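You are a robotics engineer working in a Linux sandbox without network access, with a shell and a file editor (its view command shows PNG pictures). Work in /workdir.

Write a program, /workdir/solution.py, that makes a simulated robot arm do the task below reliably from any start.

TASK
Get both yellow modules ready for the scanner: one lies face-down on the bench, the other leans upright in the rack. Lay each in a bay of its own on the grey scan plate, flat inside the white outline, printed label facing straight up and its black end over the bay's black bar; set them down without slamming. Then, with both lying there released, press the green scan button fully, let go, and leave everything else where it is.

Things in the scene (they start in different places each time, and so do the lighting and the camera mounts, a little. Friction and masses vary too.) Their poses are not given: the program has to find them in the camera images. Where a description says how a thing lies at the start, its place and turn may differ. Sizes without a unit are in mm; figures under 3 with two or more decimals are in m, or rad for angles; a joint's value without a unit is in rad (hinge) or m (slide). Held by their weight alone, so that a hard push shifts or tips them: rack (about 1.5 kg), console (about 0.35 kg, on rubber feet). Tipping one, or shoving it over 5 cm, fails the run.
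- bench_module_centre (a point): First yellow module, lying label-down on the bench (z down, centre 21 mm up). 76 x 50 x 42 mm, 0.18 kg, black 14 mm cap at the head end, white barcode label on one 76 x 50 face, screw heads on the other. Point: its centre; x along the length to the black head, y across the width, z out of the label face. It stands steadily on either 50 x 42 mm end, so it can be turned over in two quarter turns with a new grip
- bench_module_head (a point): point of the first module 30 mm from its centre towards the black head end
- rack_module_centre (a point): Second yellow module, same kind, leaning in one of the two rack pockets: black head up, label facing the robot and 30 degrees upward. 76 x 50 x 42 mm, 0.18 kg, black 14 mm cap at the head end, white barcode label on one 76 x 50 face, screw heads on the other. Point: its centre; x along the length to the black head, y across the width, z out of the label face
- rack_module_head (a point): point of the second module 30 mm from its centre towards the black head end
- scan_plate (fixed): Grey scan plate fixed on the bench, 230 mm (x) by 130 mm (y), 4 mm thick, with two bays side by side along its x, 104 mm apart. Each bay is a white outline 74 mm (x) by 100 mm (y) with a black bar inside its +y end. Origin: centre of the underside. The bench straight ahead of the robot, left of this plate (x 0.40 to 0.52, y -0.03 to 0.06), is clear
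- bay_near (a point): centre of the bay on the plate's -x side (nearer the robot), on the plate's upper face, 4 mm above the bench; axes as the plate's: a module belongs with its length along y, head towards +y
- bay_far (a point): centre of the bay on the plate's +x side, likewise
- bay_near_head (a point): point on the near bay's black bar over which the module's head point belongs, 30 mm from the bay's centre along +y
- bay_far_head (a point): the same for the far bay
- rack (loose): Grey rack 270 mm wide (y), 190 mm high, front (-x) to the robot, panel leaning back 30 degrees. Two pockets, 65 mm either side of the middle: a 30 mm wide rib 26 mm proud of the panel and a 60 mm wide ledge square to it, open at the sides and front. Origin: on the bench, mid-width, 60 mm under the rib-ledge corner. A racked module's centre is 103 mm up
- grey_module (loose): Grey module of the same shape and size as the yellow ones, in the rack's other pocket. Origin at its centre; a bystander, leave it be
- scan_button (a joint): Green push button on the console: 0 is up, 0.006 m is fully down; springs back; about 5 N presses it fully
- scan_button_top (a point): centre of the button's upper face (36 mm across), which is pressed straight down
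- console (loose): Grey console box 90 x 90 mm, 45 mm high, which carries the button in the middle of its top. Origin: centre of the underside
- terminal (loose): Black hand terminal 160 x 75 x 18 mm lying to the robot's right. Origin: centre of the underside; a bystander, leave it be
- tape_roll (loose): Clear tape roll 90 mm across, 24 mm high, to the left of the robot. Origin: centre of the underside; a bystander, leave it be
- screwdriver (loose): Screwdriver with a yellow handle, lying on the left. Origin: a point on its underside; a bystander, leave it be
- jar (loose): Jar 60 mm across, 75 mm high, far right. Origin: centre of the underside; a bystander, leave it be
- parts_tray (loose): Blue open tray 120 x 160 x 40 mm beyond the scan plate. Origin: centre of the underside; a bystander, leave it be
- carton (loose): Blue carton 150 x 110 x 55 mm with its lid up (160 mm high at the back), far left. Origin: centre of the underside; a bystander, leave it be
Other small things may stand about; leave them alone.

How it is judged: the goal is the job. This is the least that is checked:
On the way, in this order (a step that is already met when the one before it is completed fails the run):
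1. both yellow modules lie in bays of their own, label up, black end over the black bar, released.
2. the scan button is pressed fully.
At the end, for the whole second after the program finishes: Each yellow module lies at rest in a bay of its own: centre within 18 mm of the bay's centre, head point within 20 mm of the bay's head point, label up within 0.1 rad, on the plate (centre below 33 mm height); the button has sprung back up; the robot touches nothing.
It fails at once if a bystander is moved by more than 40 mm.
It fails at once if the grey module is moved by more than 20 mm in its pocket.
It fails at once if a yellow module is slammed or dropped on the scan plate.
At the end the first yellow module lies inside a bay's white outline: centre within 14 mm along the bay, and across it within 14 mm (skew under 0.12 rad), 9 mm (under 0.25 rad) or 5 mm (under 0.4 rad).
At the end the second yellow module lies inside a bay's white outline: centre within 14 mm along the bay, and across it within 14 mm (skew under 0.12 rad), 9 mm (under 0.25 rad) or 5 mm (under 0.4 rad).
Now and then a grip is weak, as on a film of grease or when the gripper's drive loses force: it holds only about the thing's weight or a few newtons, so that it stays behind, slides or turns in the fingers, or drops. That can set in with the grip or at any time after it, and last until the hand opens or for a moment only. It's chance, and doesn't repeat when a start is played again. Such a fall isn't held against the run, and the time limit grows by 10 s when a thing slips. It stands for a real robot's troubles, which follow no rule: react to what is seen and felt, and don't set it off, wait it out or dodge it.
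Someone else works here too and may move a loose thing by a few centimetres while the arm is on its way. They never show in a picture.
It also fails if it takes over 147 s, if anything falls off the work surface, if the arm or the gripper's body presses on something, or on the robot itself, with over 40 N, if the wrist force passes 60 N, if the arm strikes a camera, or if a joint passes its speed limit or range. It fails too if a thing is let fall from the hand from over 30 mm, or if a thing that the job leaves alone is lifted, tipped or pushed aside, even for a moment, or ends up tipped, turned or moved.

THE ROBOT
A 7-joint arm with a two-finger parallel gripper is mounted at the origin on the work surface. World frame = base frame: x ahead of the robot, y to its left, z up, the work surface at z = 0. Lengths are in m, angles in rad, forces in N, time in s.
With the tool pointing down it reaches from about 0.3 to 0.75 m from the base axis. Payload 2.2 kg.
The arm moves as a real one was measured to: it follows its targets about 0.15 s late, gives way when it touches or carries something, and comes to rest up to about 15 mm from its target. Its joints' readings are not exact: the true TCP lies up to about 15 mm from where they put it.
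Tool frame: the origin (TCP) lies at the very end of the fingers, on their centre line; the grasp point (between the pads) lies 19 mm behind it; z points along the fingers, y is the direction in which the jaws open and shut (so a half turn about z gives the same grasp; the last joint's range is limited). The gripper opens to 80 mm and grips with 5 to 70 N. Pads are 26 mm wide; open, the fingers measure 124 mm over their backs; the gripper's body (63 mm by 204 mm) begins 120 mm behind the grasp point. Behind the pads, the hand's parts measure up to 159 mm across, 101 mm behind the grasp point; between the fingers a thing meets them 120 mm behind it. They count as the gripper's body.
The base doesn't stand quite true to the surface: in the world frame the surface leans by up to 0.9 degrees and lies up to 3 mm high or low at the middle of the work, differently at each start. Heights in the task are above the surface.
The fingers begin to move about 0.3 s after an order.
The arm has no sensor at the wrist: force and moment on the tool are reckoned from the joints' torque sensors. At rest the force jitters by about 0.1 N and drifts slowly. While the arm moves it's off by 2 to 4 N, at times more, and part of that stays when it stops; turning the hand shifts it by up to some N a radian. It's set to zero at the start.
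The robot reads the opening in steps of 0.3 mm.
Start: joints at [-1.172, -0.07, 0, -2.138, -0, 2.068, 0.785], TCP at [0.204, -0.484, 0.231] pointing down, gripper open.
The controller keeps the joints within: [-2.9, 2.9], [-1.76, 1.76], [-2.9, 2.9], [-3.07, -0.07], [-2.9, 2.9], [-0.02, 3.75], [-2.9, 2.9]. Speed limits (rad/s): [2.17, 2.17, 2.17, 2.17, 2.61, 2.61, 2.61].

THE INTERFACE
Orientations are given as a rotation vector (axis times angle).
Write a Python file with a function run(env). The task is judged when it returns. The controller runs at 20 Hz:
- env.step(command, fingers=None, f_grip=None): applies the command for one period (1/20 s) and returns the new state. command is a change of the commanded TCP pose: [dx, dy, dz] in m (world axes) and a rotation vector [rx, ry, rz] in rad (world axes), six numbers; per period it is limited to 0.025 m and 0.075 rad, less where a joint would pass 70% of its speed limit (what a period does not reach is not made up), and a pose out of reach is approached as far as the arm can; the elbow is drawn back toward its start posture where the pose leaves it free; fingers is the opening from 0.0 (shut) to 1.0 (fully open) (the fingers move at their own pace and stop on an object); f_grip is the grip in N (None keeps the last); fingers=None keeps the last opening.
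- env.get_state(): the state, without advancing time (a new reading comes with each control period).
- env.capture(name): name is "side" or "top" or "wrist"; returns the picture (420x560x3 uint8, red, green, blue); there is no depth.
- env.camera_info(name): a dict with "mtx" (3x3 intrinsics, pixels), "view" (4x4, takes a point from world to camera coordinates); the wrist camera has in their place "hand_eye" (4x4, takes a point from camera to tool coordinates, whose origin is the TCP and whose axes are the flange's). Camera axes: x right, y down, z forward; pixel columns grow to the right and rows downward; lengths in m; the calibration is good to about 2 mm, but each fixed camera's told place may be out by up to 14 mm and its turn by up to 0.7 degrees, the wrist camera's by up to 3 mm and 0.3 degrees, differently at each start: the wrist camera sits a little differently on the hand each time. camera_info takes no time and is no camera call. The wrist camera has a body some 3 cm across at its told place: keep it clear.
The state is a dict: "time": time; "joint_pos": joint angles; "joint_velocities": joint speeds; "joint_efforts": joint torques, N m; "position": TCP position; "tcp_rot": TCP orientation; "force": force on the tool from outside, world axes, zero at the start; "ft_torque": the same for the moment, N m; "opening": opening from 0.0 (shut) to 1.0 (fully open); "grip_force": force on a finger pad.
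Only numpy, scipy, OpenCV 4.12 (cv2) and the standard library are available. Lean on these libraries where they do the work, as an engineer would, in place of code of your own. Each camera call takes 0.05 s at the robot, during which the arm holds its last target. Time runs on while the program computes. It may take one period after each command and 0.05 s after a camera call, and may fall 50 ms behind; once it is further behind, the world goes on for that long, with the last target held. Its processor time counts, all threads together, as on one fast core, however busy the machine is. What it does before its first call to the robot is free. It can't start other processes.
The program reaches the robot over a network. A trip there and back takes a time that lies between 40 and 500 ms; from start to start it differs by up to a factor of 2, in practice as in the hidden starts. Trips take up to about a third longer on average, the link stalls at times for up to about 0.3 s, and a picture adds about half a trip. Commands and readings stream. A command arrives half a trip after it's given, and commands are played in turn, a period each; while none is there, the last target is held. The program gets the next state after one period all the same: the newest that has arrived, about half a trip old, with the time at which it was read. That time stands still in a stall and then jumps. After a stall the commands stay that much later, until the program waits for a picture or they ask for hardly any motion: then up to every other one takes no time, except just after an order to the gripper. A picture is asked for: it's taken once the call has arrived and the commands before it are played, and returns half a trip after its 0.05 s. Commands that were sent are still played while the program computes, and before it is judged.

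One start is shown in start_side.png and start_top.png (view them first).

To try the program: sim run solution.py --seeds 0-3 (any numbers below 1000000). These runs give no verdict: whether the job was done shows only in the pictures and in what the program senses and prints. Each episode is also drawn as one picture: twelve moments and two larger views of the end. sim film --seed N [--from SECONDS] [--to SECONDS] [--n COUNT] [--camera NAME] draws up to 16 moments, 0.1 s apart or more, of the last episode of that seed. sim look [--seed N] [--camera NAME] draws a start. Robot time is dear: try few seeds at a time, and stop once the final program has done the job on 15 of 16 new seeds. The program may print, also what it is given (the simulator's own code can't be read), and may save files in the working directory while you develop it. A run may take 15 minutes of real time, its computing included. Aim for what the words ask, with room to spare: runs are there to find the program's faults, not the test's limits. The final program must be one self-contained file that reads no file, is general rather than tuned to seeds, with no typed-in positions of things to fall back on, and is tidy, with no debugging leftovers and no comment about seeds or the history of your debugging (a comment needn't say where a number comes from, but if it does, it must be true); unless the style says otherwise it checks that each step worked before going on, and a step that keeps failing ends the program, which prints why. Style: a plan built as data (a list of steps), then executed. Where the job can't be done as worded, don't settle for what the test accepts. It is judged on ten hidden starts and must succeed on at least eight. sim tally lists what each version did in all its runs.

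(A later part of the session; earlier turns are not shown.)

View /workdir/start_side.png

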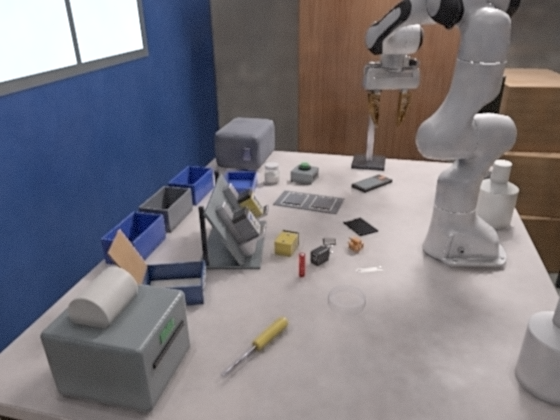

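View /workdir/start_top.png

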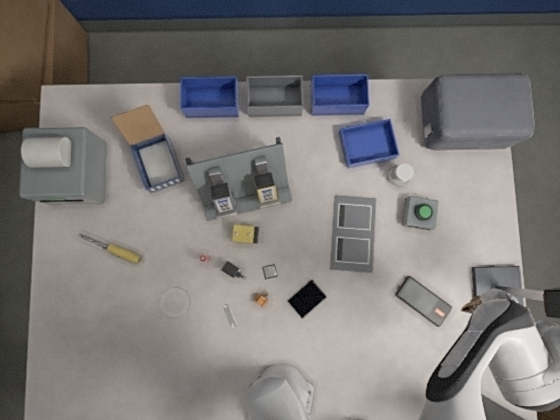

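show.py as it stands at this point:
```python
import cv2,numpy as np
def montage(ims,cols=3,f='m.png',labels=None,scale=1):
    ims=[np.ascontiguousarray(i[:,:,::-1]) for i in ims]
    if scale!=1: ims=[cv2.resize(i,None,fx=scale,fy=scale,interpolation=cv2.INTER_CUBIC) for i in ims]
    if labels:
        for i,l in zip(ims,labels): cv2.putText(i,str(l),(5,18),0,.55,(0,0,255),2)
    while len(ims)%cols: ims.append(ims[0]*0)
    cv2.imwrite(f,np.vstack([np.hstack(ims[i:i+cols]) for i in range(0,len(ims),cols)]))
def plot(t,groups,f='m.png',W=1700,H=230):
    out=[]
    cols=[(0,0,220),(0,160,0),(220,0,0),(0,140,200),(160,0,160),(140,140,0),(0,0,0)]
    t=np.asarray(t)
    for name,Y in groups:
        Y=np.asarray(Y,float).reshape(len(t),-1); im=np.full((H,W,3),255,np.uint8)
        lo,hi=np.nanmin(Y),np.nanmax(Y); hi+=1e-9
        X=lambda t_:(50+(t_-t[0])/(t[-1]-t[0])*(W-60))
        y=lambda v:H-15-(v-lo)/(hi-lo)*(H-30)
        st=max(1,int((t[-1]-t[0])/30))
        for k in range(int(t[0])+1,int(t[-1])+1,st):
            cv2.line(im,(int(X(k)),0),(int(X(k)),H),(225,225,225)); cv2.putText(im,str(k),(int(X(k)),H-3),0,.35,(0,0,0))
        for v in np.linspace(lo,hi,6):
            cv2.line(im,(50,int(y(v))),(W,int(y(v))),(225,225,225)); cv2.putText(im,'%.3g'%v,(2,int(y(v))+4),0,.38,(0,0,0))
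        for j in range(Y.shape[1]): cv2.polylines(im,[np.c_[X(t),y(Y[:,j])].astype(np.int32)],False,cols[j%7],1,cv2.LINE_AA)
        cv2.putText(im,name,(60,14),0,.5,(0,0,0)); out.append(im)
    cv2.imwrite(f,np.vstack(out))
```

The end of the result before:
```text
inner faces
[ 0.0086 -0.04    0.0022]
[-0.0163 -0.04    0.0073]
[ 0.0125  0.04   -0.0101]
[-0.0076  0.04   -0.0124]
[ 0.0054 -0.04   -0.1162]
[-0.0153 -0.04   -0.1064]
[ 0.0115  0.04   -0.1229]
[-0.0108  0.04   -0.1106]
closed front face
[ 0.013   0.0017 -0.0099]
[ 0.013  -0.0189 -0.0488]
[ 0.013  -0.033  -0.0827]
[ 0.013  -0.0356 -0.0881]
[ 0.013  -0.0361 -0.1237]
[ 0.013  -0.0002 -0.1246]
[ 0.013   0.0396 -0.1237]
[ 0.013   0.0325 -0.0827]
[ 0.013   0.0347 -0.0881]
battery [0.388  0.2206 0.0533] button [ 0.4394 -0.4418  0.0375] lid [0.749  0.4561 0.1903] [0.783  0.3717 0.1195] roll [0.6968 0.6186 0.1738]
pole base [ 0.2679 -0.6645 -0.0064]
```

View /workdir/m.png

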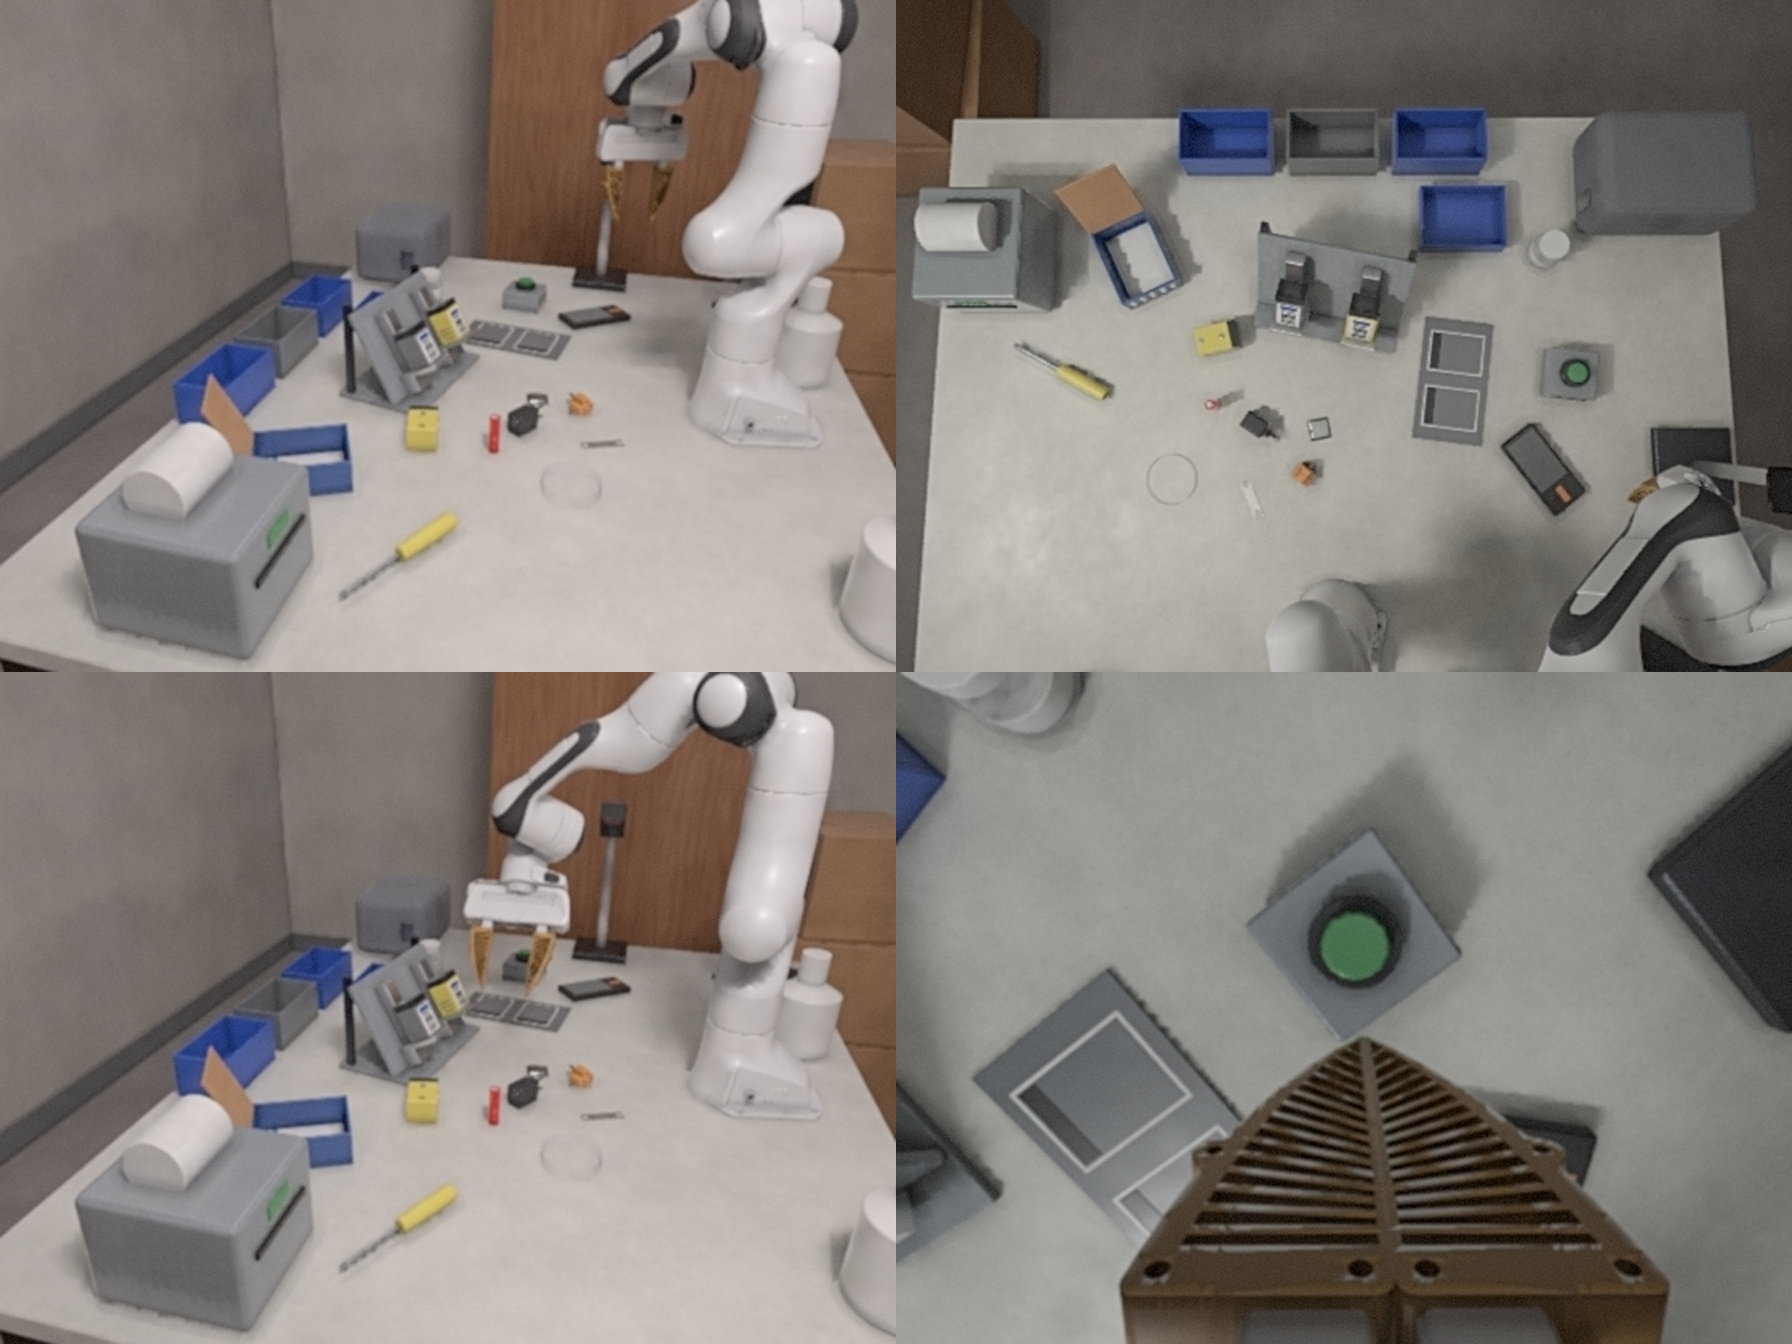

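```bash
cd /workdir; mkdir -p src; cat > src/a_head.py <<'E'
"""Lay both yellow modules label-up in the scan plate's bays, then press the scan button.

The program surveys the bench, builds a plan (a list of Steps) by searching a graph of
grips and resting poses, and executes it. Every step checks its own result. After a failed
step the plan is built anew from what the cameras then show; a step that keeps failing ends
the program, which prints why.

Poses are 4x4 matrices; lengths are in m and angles in rad unless marked otherwise.
"""
import copy
import itertools
from collections import Counter
from dataclasses import dataclass

import cv2
import numpy as np
from scipy.optimize import least_squares
from scipy.sparse import csr_matrix
from scipy.sparse.csgraph import dijkstra
from scipy.spatial.transform import Rotation

cv2.setNumThreads(1)

# The things. A module's axes: x to the black head, y across, z out of the label.
MODULE_HALF = np.array([0.038, 0.025, 0.021])
CAP_X = 0.024                                # where the black cap begins
LABEL = (-0.036, 0.019, 0.019)               # on the label face: from x, to x, half width
BLUE_BAR = (0.008, 0.016, 0.0145)            # the label's heading, likewise
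PLATE_HALF = np.array([0.115, 0.065])
PLATE_THICKNESS = 0.004
BAY_HALF = np.array([0.037, 0.050])
BAY_X = {"near bay": -0.052, "far bay": 0.052}
RACK_LEAN = np.radians(30)
RACK_MODULE_HEIGHT = 0.103
POCKET_Y = 0.065
BUTTON_RADIUS = 0.018
BUTTON_HEIGHT = 0.06                         # first guess, corrected by its apparent size
BUTTON_TRAVEL = 0.006
CLEAR_PATCH = np.array([[0.40, -0.03], [0.52, 0.06]])

# The robot.
PERIOD = 0.05
MAX_OPENING = 0.08
GRASP_POINT = 0.019                          # behind the TCP
GRIP_FORCE = 40.0
REST_JOINTS = np.array([-1.172, -0.07, 0.0, -2.138, 0.0, 2.068, 0.785])
JOINT_RANGE = np.array([[-2.9, -1.76, -2.9, -3.07, -2.9, -0.02, -2.9],
                        [2.9, 1.76, 2.9, -0.07, 2.9, 3.75, 2.9]])
LINKS = [(0, 0.333, 0), (0, 0, -1), (0, 0.316, 1), (0.0825, 0, 1),       # modified DH: a, d,
         (-0.0825, 0.384, -1), (0, 0, 1), (0.088, 0, 1)]                 # quarter turns
TOOL_LENGTH = 0.3123                         # from the last joint's origin to the TCP


class StepFailed(Exception):
    """A step's check showed that it did not work."""


# ---------------------------------------------------------------- geometry

def turn(axis, angle):
    return Rotation.from_euler(axis, angle).as_matrix()


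def pose(rotation=np.eye(3), position=(0, 0, 0)):
    result = np.eye(4)
    result[:3, :3], result[:3, 3] = rotation, position
    return result


def shifted(frame, offset):
    return pose(frame[:3, :3], frame[:3, 3] + offset)


def raised(frame, height):
    return shifted(frame, (0, 0, height))


def transform(frame, points):
    return np.asarray(points) @ frame[:3, :3].T + frame[:3, 3]


def difference(a, b):
    """Distance and angle between two poses."""
    cosine = (np.trace(a[:3, :3].T @ b[:3, :3]) - 1) / 2
    return np.linalg.norm(a[:3, 3] - b[:3, 3]), np.arccos(np.clip(cosine, -1, 1))


def alike(a, b, distance, degrees):
    apart, angle = difference(a, b)
    return apart < distance and angle < np.radians(degrees)


def grid(*axes):
    return np.stack(np.meshgrid(*axes, indexing="ij"), -1).reshape(-1, len(axes))


def box_corners(half):
    return grid(*[(-h, h) for h in half])


def box_points(low, high, spacing=0.015):
    """Points on the surface of an axis-aligned box."""
    points = grid(*[np.linspace(a, b, int(np.ceil((b - a) / spacing)) + 1)
                    for a, b in zip(low, high)])
    return points[(np.isclose(points, low) | np.isclose(points, high)).any(1)]


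def half_height(rotation):
    """How far a module so turned reaches above and below its centre."""
    return np.abs(rotation[..., 2, :3]) @ MODULE_HALF


LABEL_UP = np.eye(3)
LABEL_DOWN = turn("x", np.pi)
RESTING_FACES = [LABEL_UP, LABEL_DOWN] + [turn(axis, side * np.pi / 2)
                                          for axis in "xy" for side in (1, -1)]
RACKED = turn("y", RACK_LEAN - np.pi / 2)


def yawed(rotations, degrees):
    return np.array([turn("z", np.radians(yaw)) @ r for r in rotations for yaw in degrees])


def bay_pose(plate, bay):
    """Where a module belongs in a bay. The plate's pose is that of its upper face."""
    return plate @ pose(turn("z", np.pi / 2), (BAY_X[bay], 0, MODULE_HALF[2]))

E
cat > src/b_vision.py <<'E'

# ---------------------------------------------------------------- vision

FINGER_OUTLINE = np.array([(x, y, z) for x in (-0.013, 0.013) for y, z in
                           [(0, 0), (0.038, -0.085), (0.04, -0.15), (0, -0.15)]])


class View:
    """A picture with its camera's pose, reduced to the colour channels the searches use."""

    def __init__(self, image, mtx, camera, finger_hulls=()):
        self.mtx, self.camera = mtx, camera
        self.fingers = self.mask(finger_hulls, margin=7)
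        sample = image[::6, ::6].reshape(-1, 3) + 1.0
        greys = sample[(sample.min(1) > 0.72 * sample.max(1)) & (sample.max(1) > 50)]
        white = np.median(greys / greys.mean(1, keepdims=True), 0) * np.percentile(greys, 70)
        self.rgb = cv2.GaussianBlur(image / white.astype(np.float32), (0, 0), 0.7)
        red, green, blue = cv2.split(self.rgb)
        self.grey = (red + green + blue) / 3
        # Yellow is measured so that grey and the fingers' brown both come out as zero.
        brown = self.fingers & (red - green > 0.04)
        ratio = np.median((green - blue)[brown] / (red - green)[brown]) if brown.any() else 1.1
        self.yellow = (green - blue - 1.08 * ratio * np.maximum(red - green, 0)
                       - 2 * np.maximum(green - red - 0.03, 0))
        self.yellowness = self.yellow / (np.maximum(red, green) + 0.1)
        self.blueness = (blue - np.maximum(red, green)) / (blue + 0.1)
        self.greenness = (green - np.maximum(red, blue)) / (green + 0.1)

    def relative_to(self, frame):
        view = copy.copy(self)
        view.camera = np.linalg.inv(frame) @ self.camera
        return view

    def project(self, points):
        rays = (np.asarray(points) - self.camera[:3, 3]) @ self.camera[:3, :3] @ self.mtx.T
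        return rays[..., :2] / np.maximum(rays[..., 2:], 1e-3)

    def cast(self, pixels, height):
        """The points at a height that the pixels show."""
        pixels = np.asarray(pixels, float)
        rays = np.concatenate([pixels, np.ones_like(pixels[..., :1])], -1)
        rays = rays @ (self.camera[:3, :3] @ np.linalg.inv(self.mtx)).T
        return self.camera[:3, 3] + rays * ((height - self.camera[2, 3]) / rays[..., 2])[..., None]

    def pixels_per_metre(self, point):
        return self.mtx[0, 0] / max((point - self.camera[:3, 3]) @ self.camera[:3, 2], 0.05)

    def mask(self, hulls, margin):
        """The pixels that the convex hulls of some point sets cover."""
        mask = np.zeros((420, 560), np.uint8)
        for points in hulls:
            hull = cv2.convexHull(self.project(points).round().astype(np.int32))
            cv2.fillConvexPoly(mask, hull, 1)
            cv2.polylines(mask, [hull], True, 1, 2 * margin)
        return mask > 0


def sample(image, pixels):
    pixels = np.asarray(pixels, np.float32)
    return cv2.remap(image.astype(np.float32, copy=False), pixels[..., 0], pixels[..., 1],
                     cv2.INTER_LINEAR, borderMode=cv2.BORDER_REPLICATE)


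def blobs(mask, least_area):
    """The pixels (column, row) of each connected patch, largest first."""
    count, labels, stats, _ = cv2.connectedComponentsWithStats(mask.astype(np.uint8))
    order = sorted(range(1, count), key=lambda i: -stats[i, cv2.CC_STAT_AREA])
    return [cv2.findNonZero((labels == i).astype(np.uint8))[:, 0]
            for i in order if stats[i, cv2.CC_STAT_AREA] >= least_area]


def line_samples(corners, spacing):
    """Points along a closed polygon, with each one's direction and the number of its side."""
    for side, (a, b) in enumerate(zip(corners, np.roll(corners, -1, 0))):
        length = np.linalg.norm(b - a)
        count = max(round(length / spacing), 1)
        for share in (np.arange(count) + 1) / (count + 1):
            yield a + share * (b - a), (b - a) / length, side


def fit_lines(view, guess, spread, reaches, visible_lines, respond):
    """Refine a pose so that a model's lines fall on the picture's.

    visible_lines(pose) gives points and directions in the model's frame, and a tag for each;
    respond(pixels, tags) rates the pixels on a cut across each line; spread is how far the
    guess may be out (x, y, z and turns about them). Returns the pose and the share of points
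    that it matches.
    """
    def moved(change):
        rotation = cv2.Rodrigues(change[3:] * spread[3:])[0]
        return pose(rotation @ guess[:3, :3], guess[:3, 3] + change[:3] * spread[:3])

    change, matched = np.zeros(6), 0.0
    for reach in reaches:
        frame = moved(change)
        points, directions, tags = visible_lines(frame)
        if len(points) < 12:
            return guess, 0.0
        pixels = view.project(transform(frame, points))
        along = view.project(transform(frame, points + 1e-3 * directions)) - pixels
        across = along[:, ::-1] * (-1, 1) / (np.linalg.norm(along, axis=1, keepdims=True) + 1e-9)
        offsets = np.arange(-reach - 1, reach + 1.01, 0.5)
        response = respond(pixels[:, None] + offsets[:, None] * across[:, None], tags)
        peak = np.argmax((response * np.exp(-0.5 * (offsets / reach) ** 2))[:, 2:-2], 1) + 2
        left, top, right = (response[np.arange(len(peak)), peak + i] for i in (-1, 0, 1))
        found = (top > 1) & (top >= left) & (top >= right)
        if found.sum() < 12:
            return guess, 0.0
        offset = offsets[peak] + 0.25 * (right - left) / np.maximum(2 * top - left - right, 1e-6)
        goal = ((pixels * across).sum(1) + offset)[found]

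        def misses(change, points=points[found], across=across[found], goal=goal):
            return (view.project(transform(moved(change), points)) * across).sum(1) - goal

        def residuals(change, softness=reach / 4):
            miss = misses(change)
            return np.concatenate([miss / (1 + (miss / softness) ** 2) ** 0.35, change])

        change = least_squares(residuals, change, method="lm", ftol=1e-3, xtol=1e-3).x
        matched = np.sum(np.abs(misses(change)) < 1.5) / len(points)
    return moved(change), matched


YELLOW, BLACK, WHITE, BLUE = range(4)


def module_skin():
    """Patches of a module's surface: centres, normals scaled by area, and paint."""
    counts, rows = np.array([11, 7, 6]), []
    size = 2 * MODULE_HALF / counts
    for axis, side in itertools.product(range(3), (1, -1)):
        axes = [(np.arange(n) + 0.5) * s - h for n, s, h in zip(counts, size, MODULE_HALF)]
        axes[axis] = [side * MODULE_HALF[axis]]
        for point in grid(*axes):
            paint = BLACK if point[0] > CAP_X else YELLOW
            for colour, (low, high, half) in ((WHITE, LABEL), (BLUE, BLUE_BAR)):
                if (axis, side) == (2, 1) and low < point[0] < high and abs(point[1]) < half:
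                    paint = colour
            rows.append((point, side * np.eye(3)[axis] * size.prod() / size[axis], paint))
    return [np.array(column) for column in zip(*rows)]


def module_outline():
    """Points on the borders of a module's paint: place, direction (paint to its left), normal
    of its face, normal of the face that continues the same paint (or zero), and paint."""
    rows = []
    length, width, depth = MODULE_HALF
    parts = [(YELLOW, (-length, -width, -depth), (CAP_X, width, depth), (1, 0, 0)),
             (BLACK, (CAP_X, -width, -depth), (length, width, depth), (-1, 0, 0))]
    for (paint, low, high, joint), axis, side in itertools.product(parts, range(3), (1, -1)):
        centre, half = np.add(high, low) / 2, np.subtract(high, low) / 2
        normal, u, v = np.roll(np.eye(3), -axis, 0) * [[side], [1], [side]]
        if np.allclose(normal, joint):
            continue
        corners = centre + half * np.array([normal + u - v, normal + u + v,
                                            normal - u + v, normal - u - v])
        for point, direction, i in line_samples(corners, 0.005):
            beyond = (u, v, -u, -v)[i]
            at_joint = np.allclose(beyond, joint)
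            label_at_rim = paint == YELLOW and normal[2] > 0 and beyond[0] < 0
            if not label_at_rim and not (at_joint and paint == BLACK):
                rows.append((point, direction, normal, 0 * beyond if at_joint else beyond, paint))
    for paint, (low, high, half) in ((WHITE, LABEL), (BLUE, BLUE_BAR)):
        corners = np.array([(low, -half, depth), (high, -half, depth),
                            (high, half, depth), (low, half, depth)])
        rows += [(point, direction, (0, 0, 1), (0, 0, 0), paint)
                 for point, direction, i in line_samples(corners, 0.005) if i < 3]
    return [np.array(column) for column in zip(*rows)]


SKIN = module_skin()
OUTLINE = module_outline()


class YellowPatch:
    """A yellow patch in a view, against which module poses are tried."""

    def __init__(self, view, pixels):
        self.view, self.pixels = view, pixels
        columns, rows = pixels.T
        self.strength = np.percentile(view.yellow[rows, columns], 70)
        yellow = np.clip(view.yellowness / np.percentile(view.yellowness[rows, columns], 80)
                         * 2.5 - 0.6, 0, 1)
        black = np.clip((0.7 - view.grey) / 0.25, 0, 1) * (1 - yellow)
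        blue = np.clip(view.blueness / 0.15 - 0.5, 0, 1)
        self.shown = (~view.fingers | (yellow > 0.8)).astype(np.float32)
        self.shown[[0, -1]] = self.shown[:, [0, -1]] = 0
        self.evidence = np.stack([2 * yellow - 1, 0.6 * (2 * black - 1),
                                  0.6 * (1 - 2 * yellow), 2 * (2 * blue - 1)]) * self.shown

    def lay_out(self, rotations, centres):
        """Pixels and pixel areas of the skin's patches, for many poses at once."""
        points, normals, _ = SKIN
        points = points @ rotations.transpose(0, 2, 1) + centres[:, None]
        to_camera = self.view.camera[:3, 3] - points
        facing = np.maximum((normals @ rotations.transpose(0, 2, 1) * to_camera).sum(-1), 0)
        depth = np.maximum(-to_camera @ self.view.camera[:3, 2], 0.05)
        return self.view.project(points), facing * self.view.mtx[0, 0] ** 2 / depth ** 3

    def look_up(self, pixels, paint):
        columns, rows = np.clip(pixels[..., 0], 0, 559), np.clip(pixels[..., 1], 0, 419)
        return self.evidence[paint, rows, columns]

    def guesses(self, rotations, heights):
        """For each rotation, the pose at its height that explains most pixels; best first."""
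        middle = self.pixels.mean(0)
        centres = self.view.cast(np.tile(middle, (len(heights), 1)), heights)
        step = 0.007 * self.view.pixels_per_metre(centres.mean(0))
        reach = np.maximum(np.ptp(self.pixels, axis=0) / 2 - 2 * step, 2.5 * step)
        shifts = grid(*[np.arange(-r, r + 1, step) for r in reach]).round().astype(np.int16)
        results = []
        for rotation, height, pixels, areas in zip(rotations, heights,
                                                   *self.lay_out(rotations, centres)):
            seen = np.flatnonzero(areas)
            scores = self.look_up(pixels[seen].round().astype(np.int16) + shifts[:, None],
                                  SKIN[2][seen]) @ areas[seen]
            centre = self.view.cast(middle + shifts[np.argmax(scores)], height)
            results.append((scores.max(), pose(rotation, centre)))
        return [frame for _, frame in sorted(results, key=lambda result: -result[0])]

    def rate(self, frame):
        """Pixels that a pose explains, and their share of the most it could explain."""
        pixels, areas = (x[0] for x in self.lay_out(frame[None, :3, :3], frame[None, :3, 3]))
        score = self.look_up(pixels.round().astype(int), SKIN[2]) @ areas
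        most = np.array([1, 0.6, 0.6, 2])[SKIN[2]] * areas
        return score, score / max(most @ sample(self.shown, pixels[None])[0], 0.5 * most.sum(), 1)

    def refine(self, guess, spread):
        def visible_lines(frame):
            points, directions, normals, beyond, paint = OUTLINE
            to_camera = transform(np.linalg.inv(frame), self.view.camera[:3, 3]) - points
            to_camera /= np.linalg.norm(to_camera, axis=1, keepdims=True)
            inward = points + 0.003 * np.cross(normals, directions)
            shown = sample(self.shown, self.view.project(transform(frame, inward))[None])[0]
            keep = (((normals * to_camera).sum(1) > 0.03) & ((beyond * to_camera).sum(1) <= 0.03)
                    & (shown > 0.5))
            return points[keep], directions[keep], paint[keep]

        def respond(pixels, paint):
            to_yellow = np.gradient(sample(self.view.yellow, pixels), axis=1) / self.strength
            to_bright = np.gradient(sample(self.view.grey, pixels), axis=1)
            return np.choose(paint[:, None],
                             [-40 * to_yellow, 50 * to_bright, 40 * to_yellow, 50 * to_bright])

        scale = self.view.pixels_per_metre(guess[:3, 3])
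        reaches = [max(round(scale * reach), 2) for reach in (0.008, 0.004, 0.002)]
        return fit_lines(self.view, guess, spread, reaches, visible_lines, respond)[0]


RESTING_SPREAD = np.array([0.03, 0.03, 0.008, 0.02, 0.02, 0.5])
HELD_SPREAD = np.array([0.02, 0.005, 0.02, 0.01, 0.3, 0.01])


def find_modules(view, rotations, heights, near=None, within=0.1, spread=RESTING_SPREAD):
    """Poses of the yellow modules in a view, best match first.

    A module is expected to be turned like one of the rotations, with its centre at the height
    that goes with it, and, if near is given, within some distance of that point.
    """
    heights = np.broadcast_to(heights, len(rotations))
    mask = ((view.yellowness > 0.05) & ~view.fingers).astype(np.uint8)
    mask = cv2.morphologyEx(cv2.medianBlur(mask, 3), cv2.MORPH_CLOSE, np.ones((5, 5)))
    found = []
    for pixels in blobs(mask, least_area=60)[:6]:
        place = view.cast(pixels.mean(0), heights.mean() if near is None else near[2])
        if near is not None and np.linalg.norm(place - near) > within + MODULE_HALF[0]:
            continue
        patch, tried = YellowPatch(view, pixels), []
        for guess in patch.guesses(rotations, heights):
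            if len(tried) < 3 and not any(alike(guess, other, 0.02, 25) for other in tried):
                tried.append(guess)
        fits = [patch.refine(guess, spread) for guess in tried]
        frame = max(fits, key=lambda fit: patch.rate(fit)[0])
        found.append((patch.rate(frame)[1], frame))
    modules = []
    for quality, frame in sorted(found, key=lambda item: -item[0]):
        close = near is None or np.linalg.norm(frame[:3, 3] - near) < within
        if quality > 0.55 and close and not any(alike(frame, m, 0.035, 181) for m in modules):
            modules.append(frame)
    return modules


def bay_outlines():
    corners = np.array([(1, -1, 0), (1, 1, 0), (-1, 1, 0), (-1, -1, 0)]) * (*BAY_HALF, 0)
    rows = [row for x in BAY_X.values() for row in line_samples(corners + (x, 0, 0), 0.006)]
    return [np.array(column) for column in zip(*rows)]


BAY_LINES = bay_outlines()


def search_plate(view):
    """The plate's rough pose, by matching its drawing against the rectified top picture."""
    cell, size = 0.003, 91
    to_bench = np.array([[cell, 0, 0.15], [0, cell, -0.6], [0, 0, PLATE_THICKNESS], [0, 0, 1]])
    homography = view.mtx @ np.linalg.inv(view.camera)[:3] @ to_bench
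    bench = cv2.warpPerspective(view.grey, homography, (230, 400),
                                flags=cv2.WARP_INVERSE_MAP | cv2.INTER_LINEAR)
    x, y = np.meshgrid(*[(np.arange(3 * size) - (3 * size - 1) / 2) * cell / 3] * 2)
    drawing = np.where((abs(x) < PLATE_HALF[0]) & (abs(y) < PLATE_HALF[1]), 0.6, 1.0)
    for bay_x in BAY_X.values():
        outside = np.maximum(abs(x - bay_x) - BAY_HALF[0], abs(y) - BAY_HALF[1])
        drawing[(outside < 0) & (y > 0.032)] = 0.3
        drawing[abs(outside) < 0.002] = 1.1
    drawing = cv2.resize(drawing.astype(np.float32), (size, size), interpolation=cv2.INTER_AREA)
    bench, drawing = (cv2.GaussianBlur(image, (0, 0), 0.8) - cv2.GaussianBlur(image, (0, 0), 4)
                      for image in (bench, drawing))
    matches = []
    for yaw in range(-180, 180, 4):
        turned = cv2.warpAffine(drawing, cv2.getRotationMatrix2D((size // 2,) * 2, -yaw, 1),
                                (size, size))
        _, score, _, corner = cv2.minMaxLoc(cv2.matchTemplate(bench, turned, cv2.TM_CCOEFF_NORMED))
        centre = to_bench[:3] @ (corner[0] + size // 2, corner[1] + size // 2, 1)
        matches.append((score, pose(turn("z", np.radians(yaw)), centre)))
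    score, plate = max(matches, key=lambda match: match[0])
    return plate if score > 0.4 else None


def fit_plate(view, guess, modules=(), within=0.02, spread=(0.03, 0.03, 0.01, 0.01, 0.01, 0.1)):
    """The plate's pose from the bays' white outlines, or None if too little of them shows."""
    scale = view.pixels_per_metre(guess[:3, 3])
    hulls = [transform(module, box_corners(MODULE_HALF)) for module in modules]
    shown = ~(view.fingers | view.mask(hulls, margin=4))
    shown[:3] = shown[-3:] = shown[:, :3] = shown[:, -3:] = False
    width = 2 * round(0.004 * scale) + 3
    ridges = cv2.morphologyEx(view.grey, cv2.MORPH_TOPHAT, np.ones((width, width)))
    ridges = cv2.GaussianBlur(ridges, (0, 0), max(0.001 * scale, 0.5)) * shown
    pixels = view.project(transform(guess, BAY_LINES[0]))
    shifts = grid(*[np.arange(-within * scale, within * scale, 1.5)] * 2)
    scores = sample(np.minimum(cv2.GaussianBlur(ridges, (0, 0), 2), 0.12),
                    pixels + shifts[:, None]).sum(1)
    centre = view.cast(view.project(guess[:3, 3]) + shifts[np.argmax(scores)], guess[2, 3])

    def visible_lines(frame):
        keep = sample(shown, view.project(transform(frame, BAY_LINES[0]))[None])[0] > 0.9
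        return [column[keep] for column in BAY_LINES]

    reaches = [max(round(scale * reach), 2) for reach in (0.008, 0.004, 0.002)]
    plate, matched = fit_lines(view, pose(guess[:3, :3], centre), np.array(spread), reaches,
                               visible_lines, lambda cuts, _: sample(ridges, cuts) / 0.05)
    return plate if matched > 0.6 and matched * len(visible_lines(plate)[0]) > 25 else None


def find_button(view, height):
    """The centre of the green button's upper face: where it would be at a height, and where
    its apparent size puts it. None if it isn't in the view."""
    for pixels in blobs(view.greenness > 0.12, least_area=40):
        columns, rows = pixels.T
        bright = (view.greenness * view.grey)[rows, columns]
        face = pixels[bright > 0.5 * np.percentile(bright, 70)]
        rim = cv2.convexHull(view.cast(face, height)[:, :2].astype(np.float32))
        if len(rim) < 5:
            continue
        centre, axes, _ = cv2.fitEllipse(rim)
        ratio = 2 * BUTTON_RADIUS / min(axes)
        if 0.7 < ratio < 1.4 and max(axes) < 1.4 * min(axes):
            point, camera = np.array([*centre, height]), view.camera[:3, 3]
            return point, camera + (point - camera) * ratio
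    return None


def find_rack(view, module):
    """The rack's pose and the grey module's, from a racked yellow module and the blue bar on
    the grey one's label in the other pocket."""
    bar = transform(module, (np.mean(BLUE_BAR[:2]), 0, MODULE_HALF[2]))
    for pixels in blobs(view.blueness > 0.2, least_area=20):
        apart = view.cast(pixels.mean(0), bar[2]) - bar
        side = np.sign(apart @ module[:3, 1])
        if np.linalg.norm(apart - side * 2 * POCKET_Y * module[:3, 1]) < 0.03:
            yaw = turn("z", np.arctan2(-side * apart[0], side * apart[1]))
            rack = pose(yaw, module[:3, 3] + apart / 2 - (0, 0, RACK_MODULE_HEIGHT))
            return rack, pose(yaw @ RACKED, module[:3, 3] + apart)
    return None

E
cat > vt.py <<'E'
import time,pickle,sys
from show import *
exec(open('src/a_head.py').read()+open('src/b_vision.py').read())
np.set_printoptions(precision=4,suppress=True,linewidth=200)
def wview(im,s,i):
    T=pose(Rotation.from_rotvec(s['tcp_rot']).as_matrix(),s['position'])
    h=[transform(T,(FINGER_OUTLINE+(0,s['opening']*.04,0))*(1,sd,1)) for sd in (1,-1)]
    return View(im,i['mtx'],T@i['hand_eye'],h),T
def draw(im,v,T,sc=1):
    c=transform(T,box_corners(MODULE_HALF));p=(v.project(c)+.5)*sc-.5
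    for a in range(8):
        for b in range(a):
            if bin(a^b).count('1')==1: cv2.line(im,tuple((p[a]*16).astype(int)),tuple((p[b]*16).astype(int)),(255,0,0) if a>3 and b>3 else (0,255,0),1,cv2.LINE_AA,4)
if __name__=='__main__':
  log,pics=pickle.load(open('d/p1.pkl','rb'))
  top=pics[0]; tv=View(top[2],top[4]['mtx'],np.linalg.inv(top[4]['view']))
  t=time.time();pl=search_plate(tv);print(time.time()-t,pl[:3,3]);pl=fit_plate(tv,pl,spread=(.03,.03,.001,.001,.001,.1));print(pl[:3,3],Rotation.from_matrix(pl[:3,:3]).as_rotvec(degrees=True))
  print(find_button(tv,.06))
  rots=np.concatenate([yawed(RESTING_FACES,range(0,360,15)),yawed([RACKED],range(-30,31,15))]);hs=half_height(rots);hs[-5:]=.103
  out=[];rect=[]
  for n,c,im,s,i in pics:
    if c!='wrist':continue
    t=time.time();v,T=wview(im,s,i);t1=time.time()-t
    p=fit_plate(v,pl,within=.035);t2=time.time()-t
    print(n,'view %.3f plate %.3f'%(t1,t2),None if p is None else (p[:3,3],Rotation.from_matrix(p[:3,:3]).as_rotvec(degrees=True)),'btn',find_button(v,.06))
    t=time.time();ms=find_modules(v,rots,hs);o=im.copy()
    for m in ms:
        print('   ',m[:3,3],Rotation.from_matrix(m[:3,:3]).as_euler('xyz',degrees=True).round(1),'%.2f'%(time.time()-t));draw(o,v,m)
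        if m[2,3]>.08:
            r=find_rack(v,m)
            if r: print('      rack',r[0][:3,3],np.degrees(np.arctan2(r[0][1,0],r[0][0,0])));draw(o,v,r[1])
            A=m@np.array([[0,-1e-4,.045],[-1e-4,0,.03],[0,0,.021],[0,0,1]])
            rect.append(cv2.warpPerspective(im,v.mtx@np.linalg.inv(v.camera)[:3]@A,(600,900),flags=cv2.WARP_INVERSE_MAP|cv2.INTER_CUBIC))
    o[cv2.morphologyEx(v.fingers.astype(np.uint8),cv2.MORPH_GRADIENT,np.ones((2,2)))>0]=(0,255,255)
    out.append(o)
  montage(out[3:12],3);montage(rect[:3],3,'m2.png')
E
python3 vt.py
```

View /workdir/m.png

View /workdir/m2.png

```text
0.11056947708129883 [ 0.435 -0.222  0.004]
[ 0.4353 -0.2229  0.0041] [-0.0006 -0.0001 -7.8651]
(array([ 0.4438, -0.4368,  0.06  ]), array([ 0.4468, -0.4578,  0.0003]))
start view 0.009 plate 0.023 (array([ 0.4315, -0.242 ,  0.0017]), array([-0.2869, -0.0301, -8.4106])) btn (array([ 0.4409, -0.4523,  0.06  ]), array([ 0.4418, -0.4519,  0.0585]))
btn view 0.013 plate 0.025 (array([ 0.4343, -0.2382,  0.0081]), array([-0.0877,  0.0124, -8.5491])) btn (array([ 0.438 , -0.4484,  0.06  ]), array([ 0.4383, -0.4486,  0.0632]))
btnclosed view 0.007 plate 0.021 (array([ 0.4344, -0.2377,  0.0072]), array([-0.3714,  0.0036, -8.36  ])) btn (array([ 0.4382, -0.4482,  0.06  ]), array([ 0.4383, -0.4483,  0.0611]))
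plate view 0.007 plate 0.019 (array([ 0.4347, -0.2383,  0.013 ]), array([-0.0909, -0.394 , -8.6173])) btn (array([ 0.4364, -0.4612,  0.06  ]), array([ 0.4382, -0.4543,  0.0686]))
    [ 0.5419 -0.0636  0.1088] [  0.2 -60.3 -11.2] 0.11
plate2 view 0.007 plate 0.022 (array([ 0.4351, -0.2357,  0.013 ]), array([-0.2075, -0.6376, -8.4164])) btn None
    [ 0.5472 -0.0424  0.021 ] [180.   0. -60.] 0.06
rack view 0.007 plate 0.019 (array([ 0.4386, -0.2257,  0.0108]), array([-0.0875, -0.0383, -8.4318])) btn None
    [ 0.5403 -0.0531  0.1163] [  1.5 -59.5 -13.8] 0.14
      rack [0.5539 0.0098 0.0133] -12.203435246250752
    [0.5214 0.2196 0.0281] [-179.6   -0.2  -77.5] 0.15
rack2 view 0.008 plate 0.020 None btn None
    [ 0.5404 -0.0524  0.1153] [  1.9 -59.5 -13.9] 0.13
      rack [0.5539 0.0108 0.0123] -12.044155668348674
    [0.5206 0.2218 0.0264] [-179.6   -0.5  -77.1] 0.14
mid view 0.007 plate 0.018 (array([ 0.4352, -0.2349,  0.0164]), array([-0.1408, -0.369 , -9.0843])) btn None
    [0.5228 0.2043 0.0271] [-179.6   -0.1  -77.7] 0.14
    [ 0.5409 -0.0646  0.1108] [ -0.7 -59.7 -13.2] 0.14
      rack [ 0.5548 -0.0015  0.0078] -12.495478548316669
mod0 view 0.007 plate 0.011 None btn None
    [0.5216 0.207  0.0291] [-180.    -0.2  -78.2] 0.12
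    [0.4301 0.4649 0.021 ] [ 0.  0. 45.] 0.12
mod1 view 0.007 plate 0.015 None btn None
    [0.5228 0.2137 0.0324] [-178.8    0.2  -77.4] 0.34
    [ 0.556  -0.1547  0.107 ] [  0.1 -60.2 -20.8] 0.34
st1 view 0.007 plate 0.129 None btn None
    [0.5133 0.2125 0.0165] [179.7  -0.2 -77.6] 0.30
    [ 0.5361 -0.0587  0.1068] [ -0.5 -59.5 -10.4] 0.30
      rack [0.5479 0.0009 0.0038] -11.140771929497062
st2 view 0.006 plate 0.017 (array([ 0.4424, -0.2247,  0.0133]), array([-0.0178, -0.8911, -8.3348])) btn None
    [ 0.5411 -0.0498  0.1174] [  1.8 -60.2 -11.9] 0.13
pl view 0.006 plate 0.022 (array([ 0.4236, -0.2362,  0.0073]), array([-0.855 ,  0.8597, -8.5577])) btn None
    [0.5896 0.0421 0.0225] [-180.     0.2  -60.1] 0.16
    [0.508  0.1784 0.0207] [179.8  -0.1 -80.2] 0.16
```

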